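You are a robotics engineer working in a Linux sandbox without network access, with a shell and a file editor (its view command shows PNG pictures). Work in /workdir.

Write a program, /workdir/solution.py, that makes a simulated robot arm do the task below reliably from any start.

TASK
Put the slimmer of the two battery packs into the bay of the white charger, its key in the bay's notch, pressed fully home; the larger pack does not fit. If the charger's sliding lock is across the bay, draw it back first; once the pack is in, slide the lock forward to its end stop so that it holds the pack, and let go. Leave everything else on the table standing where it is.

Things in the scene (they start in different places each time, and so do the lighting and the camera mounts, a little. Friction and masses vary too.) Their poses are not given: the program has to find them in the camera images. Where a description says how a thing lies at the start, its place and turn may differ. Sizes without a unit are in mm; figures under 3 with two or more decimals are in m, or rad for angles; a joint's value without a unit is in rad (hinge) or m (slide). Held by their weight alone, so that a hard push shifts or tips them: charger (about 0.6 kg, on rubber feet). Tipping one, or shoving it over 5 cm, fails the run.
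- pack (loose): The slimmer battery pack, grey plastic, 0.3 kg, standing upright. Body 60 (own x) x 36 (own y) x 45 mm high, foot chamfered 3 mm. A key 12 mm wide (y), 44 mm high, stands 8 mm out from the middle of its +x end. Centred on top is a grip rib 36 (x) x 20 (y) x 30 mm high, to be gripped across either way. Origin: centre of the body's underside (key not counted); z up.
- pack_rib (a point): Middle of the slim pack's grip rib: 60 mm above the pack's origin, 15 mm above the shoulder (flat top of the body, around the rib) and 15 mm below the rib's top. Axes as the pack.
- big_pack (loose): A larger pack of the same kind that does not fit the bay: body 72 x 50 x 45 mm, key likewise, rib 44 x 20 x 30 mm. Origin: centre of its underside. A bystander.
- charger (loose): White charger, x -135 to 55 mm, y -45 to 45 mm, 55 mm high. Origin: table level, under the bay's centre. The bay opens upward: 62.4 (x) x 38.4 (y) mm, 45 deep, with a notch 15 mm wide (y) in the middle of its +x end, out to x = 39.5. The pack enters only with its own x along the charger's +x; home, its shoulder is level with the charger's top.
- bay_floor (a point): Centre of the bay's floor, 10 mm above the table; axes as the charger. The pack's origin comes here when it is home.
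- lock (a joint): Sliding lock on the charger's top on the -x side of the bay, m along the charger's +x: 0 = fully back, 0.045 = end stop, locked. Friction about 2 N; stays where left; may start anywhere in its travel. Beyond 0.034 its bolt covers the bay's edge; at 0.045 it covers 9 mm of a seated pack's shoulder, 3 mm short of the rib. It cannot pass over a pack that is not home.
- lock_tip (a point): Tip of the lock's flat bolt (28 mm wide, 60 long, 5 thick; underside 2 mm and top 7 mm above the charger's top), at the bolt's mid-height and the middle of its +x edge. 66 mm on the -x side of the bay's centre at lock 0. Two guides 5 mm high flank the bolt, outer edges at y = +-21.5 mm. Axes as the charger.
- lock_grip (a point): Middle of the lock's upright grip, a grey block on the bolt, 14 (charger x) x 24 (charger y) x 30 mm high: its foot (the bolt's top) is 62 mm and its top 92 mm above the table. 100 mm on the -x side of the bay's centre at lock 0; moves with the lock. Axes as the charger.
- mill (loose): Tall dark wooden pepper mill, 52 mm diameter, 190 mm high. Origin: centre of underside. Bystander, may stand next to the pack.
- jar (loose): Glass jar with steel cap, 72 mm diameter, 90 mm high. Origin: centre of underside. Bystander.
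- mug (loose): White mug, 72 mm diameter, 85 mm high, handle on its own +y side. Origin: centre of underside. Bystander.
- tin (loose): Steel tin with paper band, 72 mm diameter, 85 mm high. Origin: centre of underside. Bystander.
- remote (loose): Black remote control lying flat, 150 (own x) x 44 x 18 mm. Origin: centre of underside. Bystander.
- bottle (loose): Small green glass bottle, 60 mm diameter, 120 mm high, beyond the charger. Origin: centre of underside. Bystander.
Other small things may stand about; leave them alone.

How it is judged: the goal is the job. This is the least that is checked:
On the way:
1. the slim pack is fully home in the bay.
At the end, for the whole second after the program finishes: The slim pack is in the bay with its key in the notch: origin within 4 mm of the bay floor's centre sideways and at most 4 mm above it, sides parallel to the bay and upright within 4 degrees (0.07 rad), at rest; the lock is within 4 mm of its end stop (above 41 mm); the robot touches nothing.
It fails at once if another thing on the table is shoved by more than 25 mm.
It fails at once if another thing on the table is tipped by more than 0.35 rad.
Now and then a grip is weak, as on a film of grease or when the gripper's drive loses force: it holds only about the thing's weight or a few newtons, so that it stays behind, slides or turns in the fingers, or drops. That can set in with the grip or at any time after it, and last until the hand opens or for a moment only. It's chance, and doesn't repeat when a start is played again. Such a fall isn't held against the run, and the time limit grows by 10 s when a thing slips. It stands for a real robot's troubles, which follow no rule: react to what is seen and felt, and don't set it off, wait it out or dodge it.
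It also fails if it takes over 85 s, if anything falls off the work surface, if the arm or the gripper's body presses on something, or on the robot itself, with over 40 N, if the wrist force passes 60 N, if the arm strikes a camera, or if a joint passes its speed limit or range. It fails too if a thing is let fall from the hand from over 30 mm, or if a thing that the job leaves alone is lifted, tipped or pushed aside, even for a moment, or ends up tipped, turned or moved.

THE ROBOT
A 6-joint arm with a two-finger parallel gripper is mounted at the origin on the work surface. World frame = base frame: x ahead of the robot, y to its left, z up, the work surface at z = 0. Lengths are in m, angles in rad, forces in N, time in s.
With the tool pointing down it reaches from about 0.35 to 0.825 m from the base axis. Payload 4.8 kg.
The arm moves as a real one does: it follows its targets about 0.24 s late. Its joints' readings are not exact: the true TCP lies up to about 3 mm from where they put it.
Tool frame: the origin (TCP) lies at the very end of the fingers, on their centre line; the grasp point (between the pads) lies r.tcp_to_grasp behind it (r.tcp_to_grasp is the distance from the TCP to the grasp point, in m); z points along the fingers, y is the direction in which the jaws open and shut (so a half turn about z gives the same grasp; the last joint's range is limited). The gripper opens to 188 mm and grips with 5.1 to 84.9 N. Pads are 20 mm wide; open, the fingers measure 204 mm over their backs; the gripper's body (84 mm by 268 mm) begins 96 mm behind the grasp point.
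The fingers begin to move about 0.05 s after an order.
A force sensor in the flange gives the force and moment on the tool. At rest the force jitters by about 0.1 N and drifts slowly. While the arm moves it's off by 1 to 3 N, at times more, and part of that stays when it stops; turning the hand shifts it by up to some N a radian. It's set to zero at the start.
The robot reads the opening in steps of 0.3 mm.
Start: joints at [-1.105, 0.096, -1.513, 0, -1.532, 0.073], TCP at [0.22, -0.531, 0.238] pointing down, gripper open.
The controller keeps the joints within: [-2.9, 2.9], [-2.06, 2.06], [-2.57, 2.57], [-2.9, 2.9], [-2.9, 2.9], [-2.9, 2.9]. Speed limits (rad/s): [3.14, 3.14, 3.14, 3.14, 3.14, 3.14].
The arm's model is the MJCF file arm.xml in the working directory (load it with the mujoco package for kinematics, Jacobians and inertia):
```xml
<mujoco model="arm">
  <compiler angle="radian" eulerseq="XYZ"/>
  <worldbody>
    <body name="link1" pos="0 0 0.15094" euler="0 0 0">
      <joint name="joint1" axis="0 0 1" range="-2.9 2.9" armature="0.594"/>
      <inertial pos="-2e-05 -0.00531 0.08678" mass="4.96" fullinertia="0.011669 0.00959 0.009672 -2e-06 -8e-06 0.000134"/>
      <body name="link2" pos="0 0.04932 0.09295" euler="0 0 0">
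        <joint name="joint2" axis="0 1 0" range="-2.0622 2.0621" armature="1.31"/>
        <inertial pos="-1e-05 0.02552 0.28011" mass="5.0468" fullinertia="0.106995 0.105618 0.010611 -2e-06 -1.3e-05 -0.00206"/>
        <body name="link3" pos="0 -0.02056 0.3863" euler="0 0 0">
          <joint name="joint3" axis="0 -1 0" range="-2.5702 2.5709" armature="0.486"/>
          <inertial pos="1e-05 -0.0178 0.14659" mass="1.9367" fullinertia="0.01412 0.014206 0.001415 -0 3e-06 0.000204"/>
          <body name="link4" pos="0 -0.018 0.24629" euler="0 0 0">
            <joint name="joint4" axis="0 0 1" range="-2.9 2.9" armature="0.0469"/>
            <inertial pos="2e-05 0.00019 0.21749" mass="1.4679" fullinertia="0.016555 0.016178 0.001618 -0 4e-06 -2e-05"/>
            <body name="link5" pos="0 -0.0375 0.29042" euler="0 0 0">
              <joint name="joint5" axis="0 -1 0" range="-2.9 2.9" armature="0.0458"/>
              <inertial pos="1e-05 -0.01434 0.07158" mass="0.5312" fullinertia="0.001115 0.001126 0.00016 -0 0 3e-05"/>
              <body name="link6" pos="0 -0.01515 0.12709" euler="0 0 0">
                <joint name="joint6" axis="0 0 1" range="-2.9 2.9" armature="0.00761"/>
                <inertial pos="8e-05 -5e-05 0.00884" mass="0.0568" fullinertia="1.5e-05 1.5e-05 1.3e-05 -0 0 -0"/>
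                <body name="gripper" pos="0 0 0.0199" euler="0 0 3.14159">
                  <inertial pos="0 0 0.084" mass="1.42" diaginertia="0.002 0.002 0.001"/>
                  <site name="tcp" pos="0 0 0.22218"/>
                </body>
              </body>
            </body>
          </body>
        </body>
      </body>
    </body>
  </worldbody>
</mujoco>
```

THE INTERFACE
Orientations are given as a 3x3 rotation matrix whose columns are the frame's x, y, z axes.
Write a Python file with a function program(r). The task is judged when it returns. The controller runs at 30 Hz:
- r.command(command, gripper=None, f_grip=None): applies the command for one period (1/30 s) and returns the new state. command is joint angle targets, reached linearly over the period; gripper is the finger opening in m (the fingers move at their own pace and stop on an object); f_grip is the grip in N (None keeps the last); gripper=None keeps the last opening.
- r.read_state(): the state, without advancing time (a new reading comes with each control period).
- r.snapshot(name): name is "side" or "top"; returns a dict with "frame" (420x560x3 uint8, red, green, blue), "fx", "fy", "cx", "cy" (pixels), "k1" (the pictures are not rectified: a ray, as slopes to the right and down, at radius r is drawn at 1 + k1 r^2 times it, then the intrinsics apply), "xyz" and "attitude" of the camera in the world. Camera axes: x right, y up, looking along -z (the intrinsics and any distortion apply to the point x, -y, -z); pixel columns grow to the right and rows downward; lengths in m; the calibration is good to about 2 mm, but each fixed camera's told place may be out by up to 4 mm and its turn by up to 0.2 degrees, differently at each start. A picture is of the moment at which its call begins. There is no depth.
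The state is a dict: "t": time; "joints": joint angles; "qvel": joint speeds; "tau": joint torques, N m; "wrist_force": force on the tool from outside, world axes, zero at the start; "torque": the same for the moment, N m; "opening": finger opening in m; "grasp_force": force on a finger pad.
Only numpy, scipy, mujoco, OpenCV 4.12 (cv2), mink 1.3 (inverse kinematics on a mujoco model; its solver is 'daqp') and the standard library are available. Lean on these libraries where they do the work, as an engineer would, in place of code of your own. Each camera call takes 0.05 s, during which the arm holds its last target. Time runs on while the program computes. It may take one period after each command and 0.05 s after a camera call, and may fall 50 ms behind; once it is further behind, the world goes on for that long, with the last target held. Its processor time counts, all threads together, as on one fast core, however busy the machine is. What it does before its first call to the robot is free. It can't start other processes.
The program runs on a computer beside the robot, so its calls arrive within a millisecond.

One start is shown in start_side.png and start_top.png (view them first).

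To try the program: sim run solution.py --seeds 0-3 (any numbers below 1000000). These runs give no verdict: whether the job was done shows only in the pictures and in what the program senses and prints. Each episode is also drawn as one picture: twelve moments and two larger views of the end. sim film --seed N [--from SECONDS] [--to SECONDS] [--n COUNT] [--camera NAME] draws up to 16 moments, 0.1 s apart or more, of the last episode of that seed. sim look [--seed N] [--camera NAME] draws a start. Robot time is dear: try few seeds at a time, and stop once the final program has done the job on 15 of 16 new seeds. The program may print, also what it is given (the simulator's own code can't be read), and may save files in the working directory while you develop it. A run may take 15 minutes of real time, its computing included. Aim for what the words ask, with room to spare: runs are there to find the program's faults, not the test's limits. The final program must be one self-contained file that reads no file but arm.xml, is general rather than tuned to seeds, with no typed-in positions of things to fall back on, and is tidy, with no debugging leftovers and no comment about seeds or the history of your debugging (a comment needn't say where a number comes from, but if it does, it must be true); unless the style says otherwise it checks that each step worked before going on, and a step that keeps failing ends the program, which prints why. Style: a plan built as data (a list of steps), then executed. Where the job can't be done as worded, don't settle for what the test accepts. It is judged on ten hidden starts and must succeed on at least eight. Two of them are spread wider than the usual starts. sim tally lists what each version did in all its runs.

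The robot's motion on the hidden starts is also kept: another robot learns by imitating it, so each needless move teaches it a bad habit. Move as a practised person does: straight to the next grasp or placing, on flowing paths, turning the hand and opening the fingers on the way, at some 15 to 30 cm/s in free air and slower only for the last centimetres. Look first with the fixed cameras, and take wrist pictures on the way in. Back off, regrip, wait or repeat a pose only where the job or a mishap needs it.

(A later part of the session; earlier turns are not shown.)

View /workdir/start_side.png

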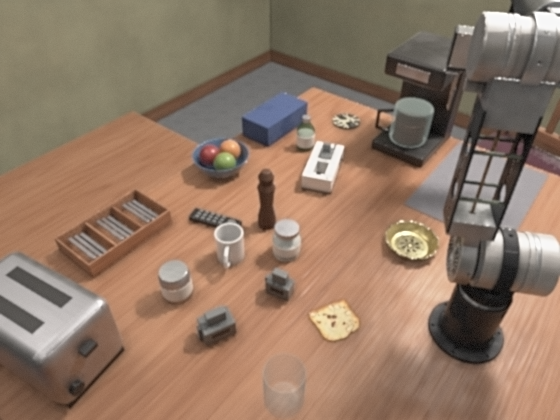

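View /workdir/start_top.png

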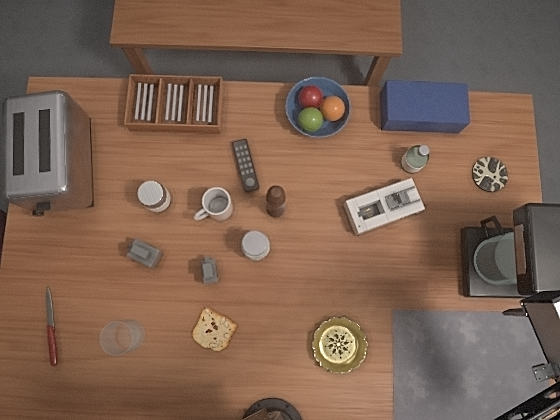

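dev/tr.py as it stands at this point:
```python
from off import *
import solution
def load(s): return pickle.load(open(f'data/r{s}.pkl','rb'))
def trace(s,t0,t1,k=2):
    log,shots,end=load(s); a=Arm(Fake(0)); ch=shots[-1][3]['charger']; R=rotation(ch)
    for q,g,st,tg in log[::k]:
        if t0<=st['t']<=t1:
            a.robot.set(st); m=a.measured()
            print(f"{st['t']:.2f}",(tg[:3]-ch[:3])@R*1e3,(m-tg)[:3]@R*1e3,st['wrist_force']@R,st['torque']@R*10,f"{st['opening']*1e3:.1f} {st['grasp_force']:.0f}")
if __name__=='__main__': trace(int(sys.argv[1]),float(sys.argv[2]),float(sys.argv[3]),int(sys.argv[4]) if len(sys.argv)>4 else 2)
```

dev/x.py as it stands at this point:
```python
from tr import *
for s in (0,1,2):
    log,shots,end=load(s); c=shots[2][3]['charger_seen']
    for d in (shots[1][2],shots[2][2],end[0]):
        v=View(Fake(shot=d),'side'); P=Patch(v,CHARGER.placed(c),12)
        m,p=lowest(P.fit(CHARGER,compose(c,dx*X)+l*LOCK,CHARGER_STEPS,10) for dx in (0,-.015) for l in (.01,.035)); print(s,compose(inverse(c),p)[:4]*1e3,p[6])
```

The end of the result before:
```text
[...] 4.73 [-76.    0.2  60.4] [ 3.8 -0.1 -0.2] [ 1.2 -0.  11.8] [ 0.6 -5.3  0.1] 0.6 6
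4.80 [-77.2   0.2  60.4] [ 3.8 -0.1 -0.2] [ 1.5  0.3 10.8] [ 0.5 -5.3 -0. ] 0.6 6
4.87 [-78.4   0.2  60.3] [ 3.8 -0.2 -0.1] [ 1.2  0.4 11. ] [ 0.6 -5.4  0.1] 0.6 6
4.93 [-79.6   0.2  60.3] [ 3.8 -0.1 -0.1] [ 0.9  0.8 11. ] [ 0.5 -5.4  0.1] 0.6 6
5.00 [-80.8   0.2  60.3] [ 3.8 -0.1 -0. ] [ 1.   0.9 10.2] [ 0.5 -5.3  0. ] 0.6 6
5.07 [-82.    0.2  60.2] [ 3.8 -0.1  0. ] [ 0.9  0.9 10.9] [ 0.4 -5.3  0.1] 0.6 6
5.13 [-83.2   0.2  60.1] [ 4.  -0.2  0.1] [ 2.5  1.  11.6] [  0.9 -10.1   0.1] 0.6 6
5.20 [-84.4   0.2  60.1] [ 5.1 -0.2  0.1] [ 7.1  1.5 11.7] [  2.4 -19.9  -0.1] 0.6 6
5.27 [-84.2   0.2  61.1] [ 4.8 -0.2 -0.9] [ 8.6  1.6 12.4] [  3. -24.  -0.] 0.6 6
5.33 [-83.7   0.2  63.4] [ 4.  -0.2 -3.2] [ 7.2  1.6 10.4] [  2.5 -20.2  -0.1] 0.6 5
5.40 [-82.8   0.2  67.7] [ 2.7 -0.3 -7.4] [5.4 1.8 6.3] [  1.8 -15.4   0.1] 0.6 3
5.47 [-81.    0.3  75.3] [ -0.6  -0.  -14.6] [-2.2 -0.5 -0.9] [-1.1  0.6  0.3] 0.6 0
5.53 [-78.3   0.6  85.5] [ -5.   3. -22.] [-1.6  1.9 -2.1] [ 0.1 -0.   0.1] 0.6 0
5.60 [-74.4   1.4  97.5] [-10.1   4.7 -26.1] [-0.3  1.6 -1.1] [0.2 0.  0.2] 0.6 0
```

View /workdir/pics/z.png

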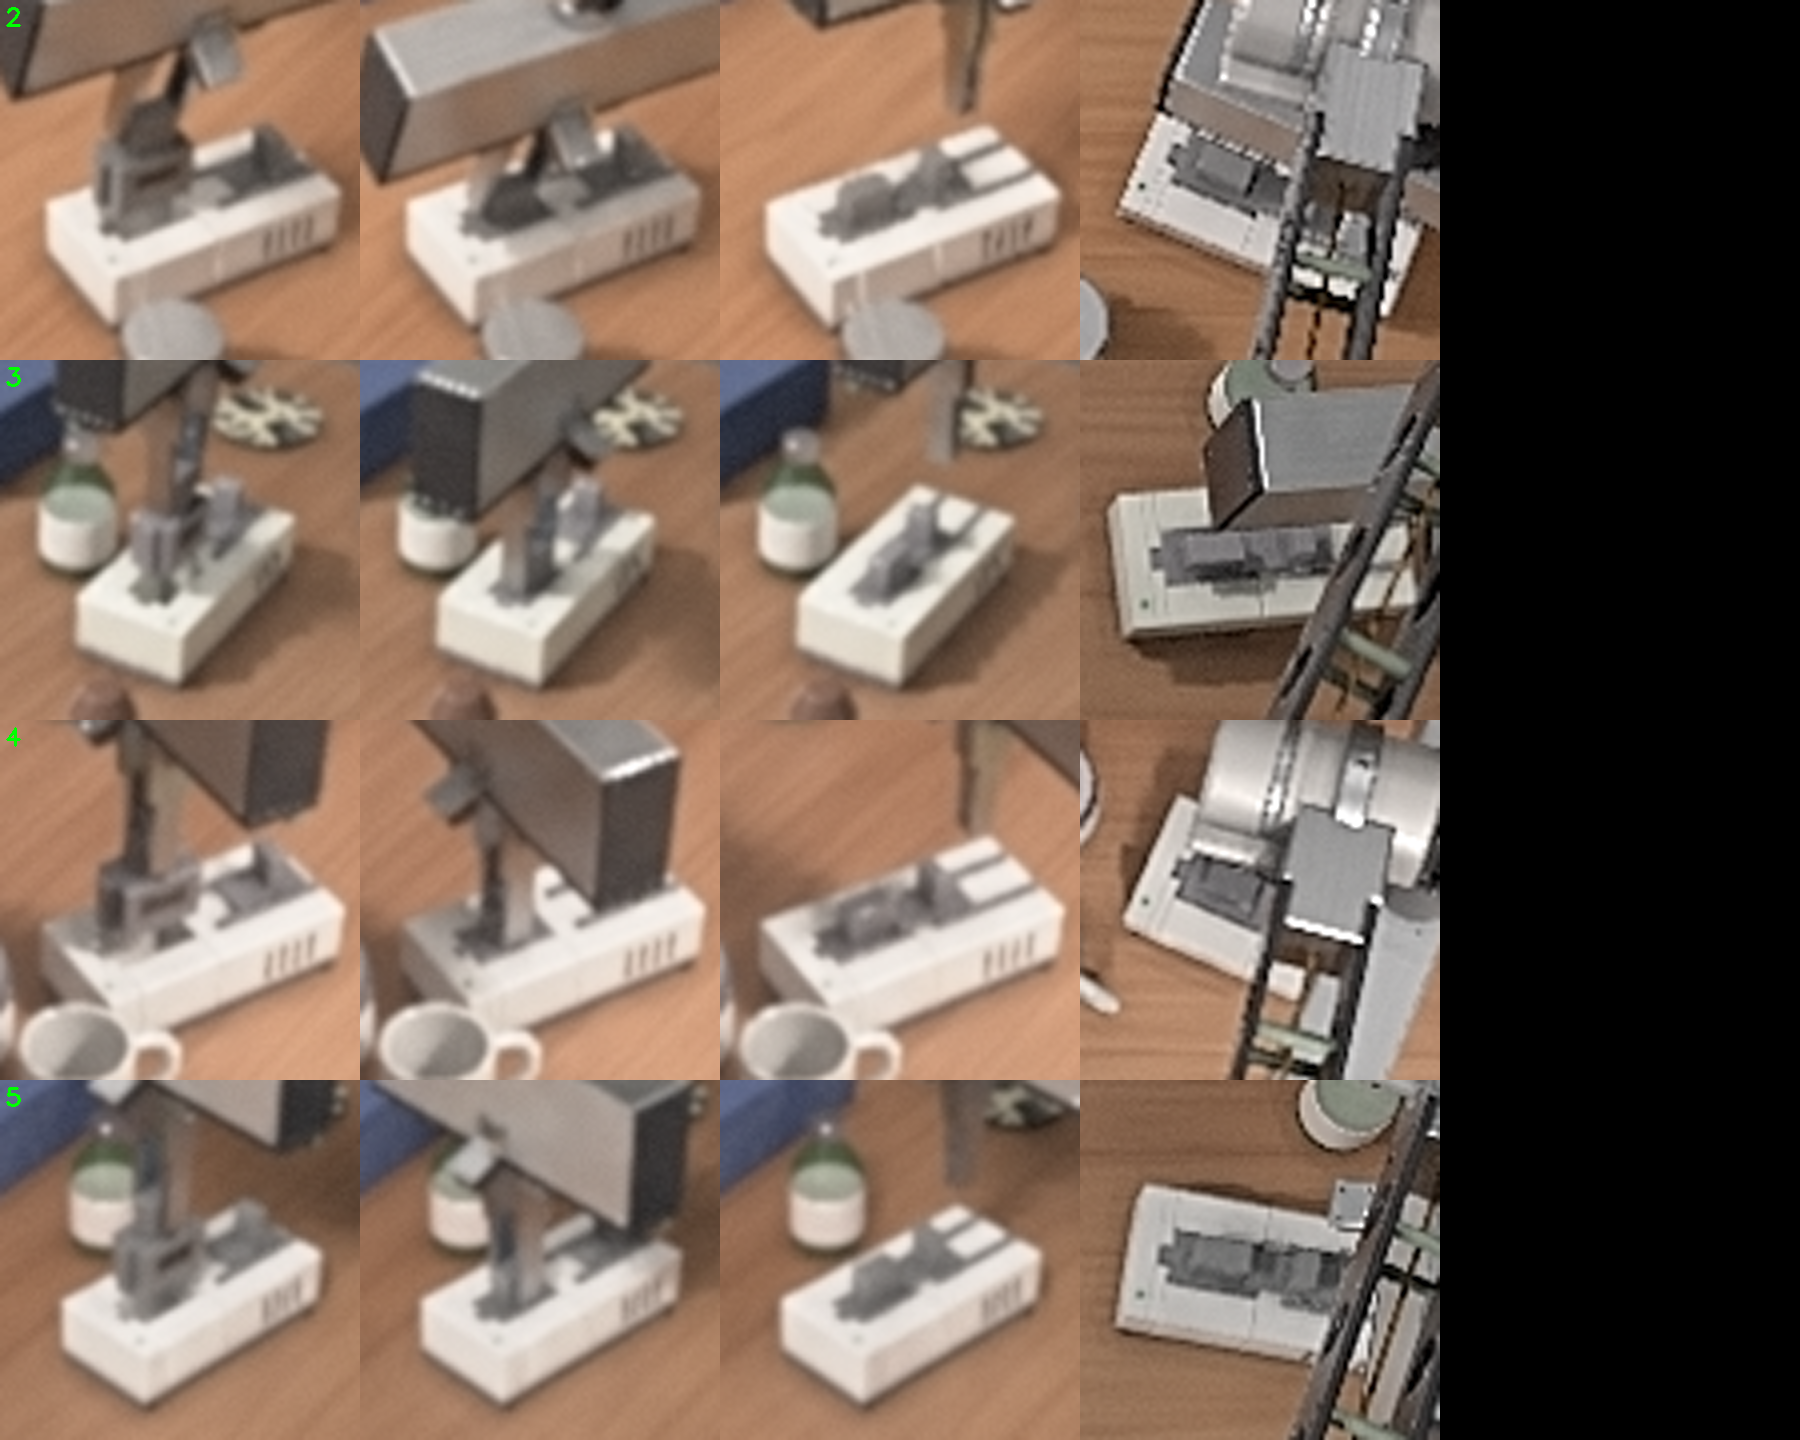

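```bash
cd /workdir; python dev/tr.py 3 10.2 13.9 3;  python dev/tr.py 2 11.6 15 4; cat > dev/x.py <<'E'
from tr import *
for s in (2,3,4,5):
    log,shots,end=load(s); c=shots[1+1][3]['charger_seen']
    for d in (shots[2][2],shots[3][2],end[0]):
        v=View(Fake(shot=d),'side'); P=Patch(v,CHARGER.placed(c),8,[to_world(at_heights(rectangle(-.04,.04,-.025,.025),.055,.14),c)])
        m,p=P.fit(CHARGER,c+(d is end[0])*.045*LOCK,CHARGER_STEPS[:3],15); print(s,compose(inverse(c),p)[:4]*1e3)
E
python dev/x.py
```

```text
10.27 [  1.2  -0.2 123.9] [-1.1  0.5  2. ] [-1.   2.  -4.1] [ 0.7  0.3 -0.1] 35.7 40
10.42 [  1.4  -0.1 123.6] [-1.4  0.3  1.2] [-0.2  2.6 -4.1] [ 0.3 -0.1 -0. ] 35.7 40
10.52 [  2.7   0.7 121.6] [-2.6 -0.3  2.6] [ 0.   2.5 -3.1] [0.2 0.1 0.1] 35.7 40
10.62 [  5.3   2.2 117.5] [-4.4 -1.4  3.9] [-1.   2.2 -3.8] [ 0.3  0.3 -0.1] 35.7 40
10.72 [  8.    3.7 113.4] [-4.4 -1.5  2.2] [-0.3  0.7 -4.9] [-0.3  0.2 -0.1] 35.7 40
10.82 [  9.3   4.6 111.3] [-2.1 -0.1 -0.1] [ 0.7  2.2 -3.8] [ 0.4 -0.4  0.1] 35.7 40
10.92 [  9.6   4.7 110.9] [-0.3  0.5 -1.1] [-0.1  2.3 -3.7] [ 0.3 -0.4 -0. ] 35.7 40
11.02 [  9.6   4.7 109.4] [0.2 0.2 0.5] [-0.   1.8 -3.6] [ 0.1 -0.3  0. ] 35.7 40
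11.12 [  9.6   4.7 107.6] [ 0.2 -0.1  1.8] [ 0.   1.4 -3.9] [ 0.1 -0.  -0. ] 35.7 40
11.22 [  9.6   4.7 105.8] [ 0.2 -0.1  2.4] [-0.1  2.  -3.5] [ 0.3 -0.1  0. ] 35.7 40
11.32 [  9.6   4.7 104. ] [ 0.1 -0.2  3.2] [-0.1  2.6 -4.3] [ 0.3 -0.2 -0.1] 35.7 40
11.42 [  9.6   4.7 102.2] [ 0.1 -0.4  4. ] [-0.   2.  -3.9] [ 0.3 -0.1 -0. ] 35.7 40
11.52 [  9.6   4.7 100.4] [-0.  -0.6  4.7] [ 0.4  2.1 -4. ] [ 0.4  0.  -0. ] 35.7 40
11.62 [ 9.6  4.7 97.8] [-0.8 -0.9  6.3] [-0.9  2.2 -0.3] [1.4 2.5 0.1] 35.7 40
11.72 [ 9.5  4.7 95.8] [-1.9 -1.6  5.2] [-2.7  1.3 -3.1] [-1.2 10.4  0.3] 35.7 40
11.82 [ 9.4  4.7 93.3] [-1.7 -1.4  4.8] [-3.5  0.8 -2.7] [-3.7  9.7  0.9] 35.7 40
11.92 [ 9.3  4.7 90.9] [-1.1 -1.   4.2] [-2.4 -1.1 -2.2] [-6.4  7.5  1.1] 35.7 40
12.02 [ 9.2  4.6 88.5] [-0.9 -0.7  3.8] [-2.8 -1.  -2.2] [-7.3  7.9  1.2] 35.7 40
12.12 [ 9.1  4.5 86.1] [-0.7 -0.4  3.5] [-2.2 -1.3 -1.5] [-7.8  7.1  1.2] 35.7 40
12.22 [ 9.1  4.4 83.8] [-0.4 -0.1  3.2] [-3.  -0.  -1.6] [-6.6  8.1  1.2] 35.7 40
12.32 [ 8.9  4.3 81.6] [-0.1  0.   3. ] [-2.9 -0.2 -2.1] [-6.   8.4  1.1] 35.7 40
12.42 [ 8.8  4.2 79.3] [0.  0.1 3. ] [-3.2 -0.3 -1.9] [-5.4  8.8  1. ] 35.7 40
12.52 [ 8.7  4.2 77. ] [0.2 0.1 2.9] [-3.4  0.3 -2. ] [-4.6  9.   1. ] 35.7 40
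12.62 [ 8.6  4.2 74.7] [0.3 0.2 2.9] [-3.3 -0.1 -2.4] [-3.8  9.2  1. ] 35.7 40
12.72 [ 8.5  4.1 72.3] [0.5 0.2 2.9] [-2.9  0.9 -2. ] [-2.9  9.3  0.9] 35.7 40
12.82 [ 8.3  4.2 70.1] [0.6 0.1 2.7] [-3.3  1.6 -2.1] [-2.1  9.2  0.8] 35.7 40
12.92 [ 8.2  4.2 68.3] [0.8 0.1 2.2] [-3.1  0.5 -2.7] [-1.4  9.2  0.7] 35.7 40
13.02 [ 8.1  4.2 66.5] [0.9 0.1 2.1] [-3.2  1.4 -2.6] [-0.4  8.9  0.6] 35.7 40
13.12 [ 7.9  4.2 64.7] [1.  0.  2.1] [-3.3  2.4 -2.7] [0.4 8.5 0.5] 35.7 40
13.22 [ 7.8  4.2 62.9] [ 1.2 -0.1  2.1] [-2.9  2.3 -2.6] [0.2 7.1 0.4] 35.7 40
13.32 [ 7.7  4.2 61.1] [1.2 0.  2. ] [-2.4  2.5 -2.5] [0.3 5.3 0.3] 35.7 40
13.42 [ 7.6  4.2 59.3] [1.2 0.1 1.9] [-1.1  2.1  2.6] [0.5 2.2 0.2] 35.7 40
13.52 [ 7.6  4.2 57.7] [1.2 0.1 3.5] [-0.1  2.2  5.4] [ 0.  -1.3  0. ] 35.7 40
13.62 [ 7.6  4.2 57. ] [1.2 0.2 4.1] [ 0.4  2.  10.3] [-0.6 -2.5 -0.1] 35.7 40
13.72 [ 7.6  4.2 57.3] [1.2 0.1 3.8] [ 1.1  2.7 12.4] [ 1.2 -4.1  0. ] 35.7 40
13.82 [ 7.6  4.2 57.9] [1.2 0.1 3.3] [ 1.   2.6 12.7] [ 1.3 -4.1 -0. ] 35.7 40
11.72 [  0.9  -3.7 128.6] [-0.1 -0.2  0.9] [ 1.3  0.4 -2.5] [ 7.   0.2 -0.1] 35.7 40
11.85 [  0.3  -3.3 125.8] [ 0.5 -0.7  3.1] [ 1.   0.1 -1.8] [ 6.8  0.2 -0.2] 35.7 40
11.98 [ -1.1  -2.3 119.5] [ 1.7 -1.1  6.1] [ 1.7  1.  -1.2] [ 6.8 -0.1  0. ] 35.7 40
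12.12 [ -1.9  -1.8 115.9] [ 1.1 -0.2  3.3] [ 1.3  0.6 -4.1] [ 7.3  0.2 -0.2] 35.7 40
12.25 [ -1.9  -1.8 114.7] [0.2 0.2 1.3] [ 1.3  0.3 -3. ] [ 7.3  0.2 -0.2] 35.7 40
12.38 [ -1.9  -1.8 112.3] [ 0.1 -0.2  2.4] [ 1.3  0.7 -2.1] [ 6.9  0.2 -0.1] 35.7 40
12.52 [ -1.9  -1.8 109.9] [ 0.  -0.   2.3] [ 0.6 -0.1 -3. ] [ 7.   0.2 -0.1] 35.7 40
12.65 [ -1.9  -1.8 107.5] [ 0.  -0.   2.3] [ 0.7  0.7 -2.1] [ 7.   0.3 -0.1] 35.7 40
12.78 [ -1.9  -1.8 105.1] [-0.  -0.   2.3] [ 1.7  0.6 -2.2] [ 7.3  0.4 -0.2] 35.7 40
12.92 [ -1.9  -1.8 101.7] [-0.   0.   3.2] [ 0.8  1.7 -2.1] [ 7.8  0.5 -0.1] 35.7 40
13.05 [-1.9 -1.8 98.2] [-0.1  0.1  3.3] [ 1.5  0.8 -2.3] [ 7.8  0.7 -0.2] 35.7 40
13.18 [-1.9 -1.8 94.7] [-0.1  0.1  3.3] [ 0.3  0.9 -2.6] [ 7.9  1.2 -0.3] 35.7 40
13.32 [-1.9 -1.8 91.1] [-0.1  0.1  3.3] [ 1.2  1.1 -2.1] [ 8.2  1.6 -0.4] 35.7 40
13.45 [-1.9 -1.8 87.6] [-0.1  0.1  3.4] [-0.   1.8 -2. ] [ 8.5  1.9 -0.4] 35.7 40
13.58 [-2.  -1.7 84.2] [-0.2  0.1  3.3] [-0.3  1.6 -2.6] [ 8.6  2.4 -0.5] 35.7 40
13.72 [-2.  -1.7 80.7] [-0.2  0.1  3.3] [-0.3  1.4 -2.2] [ 8.7  2.9 -0.5] 35.7 40
13.85 [-2.  -1.7 77.2] [-0.1  0.1  3.3] [-0.7  1.  -2.1] [ 9.2  3.5 -0.6] 35.7 40
13.98 [-2.  -1.7 74.3] [-0.2  0.1  2.8] [-0.1  1.7 -2. ] [ 9.1  3.9 -0.8] 35.7 40
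14.12 [-2.  -1.7 71.9] [-0.1  0.1  2.3] [-0.4  1.5 -1.7] [ 9.2  4.6 -1. ] 35.7 40
14.25 [-2.  -1.7 69.5] [-0.1  0.1  2.3] [-0.8  1.7 -1.6] [ 9.5  5.2 -1.1] 35.7 40
14.38 [-2.  -1.7 67.1] [-0.1  0.   2.3] [-0.8  1.7 -1.8] [ 9.8  4.8 -0.9] 35.7 40
14.52 [-2.1 -1.6 64.7] [-0.2 -0.   2.3] [-0.7  2.1 -2. ] [10.   4.4 -0.8] 35.7 40
14.65 [-2.1 -1.5 62.3] [-0.1 -0.4  3.4] [-0.6  8.2  9.1] [16.5  3.6 -0.1] 35.7 40
14.78 [-2.3 -0.9 62.6] [ 0.1 -1.2  2.9] [-1.5 14.8 19. ] [23.   4.1  0.1] 35.7 40
14.92 [-2.6  0.1 65. ] [ 0.4 -2.2  0.6] [-1.6 15.  20.7] [22.2  3.8  0.1] 35.7 40
2 [-0.5  0.5  0.   1.3]
2 [-1.4 -0.6  0.  11.1]
2 [0.6 1.6 0.  9.5]
3 [-0.3  0.1  0.  -4.6]
3 [ 1.6  2.   0.  -4.2]
3 [ 0.8  2.   0.  -8.2]
4 [-1.9  0.5  0.   7.7]
4 [-4.4 -2.4  0.  -8.2]
4 [ -1.7  -2.1   0.  -14.4]
5 [-0.6  0.6  0.  -0.2]
5 [ 0.3 -0.3  0.  -1.4]
5 [ -0.4  -0.7   0.  -14.6]
```

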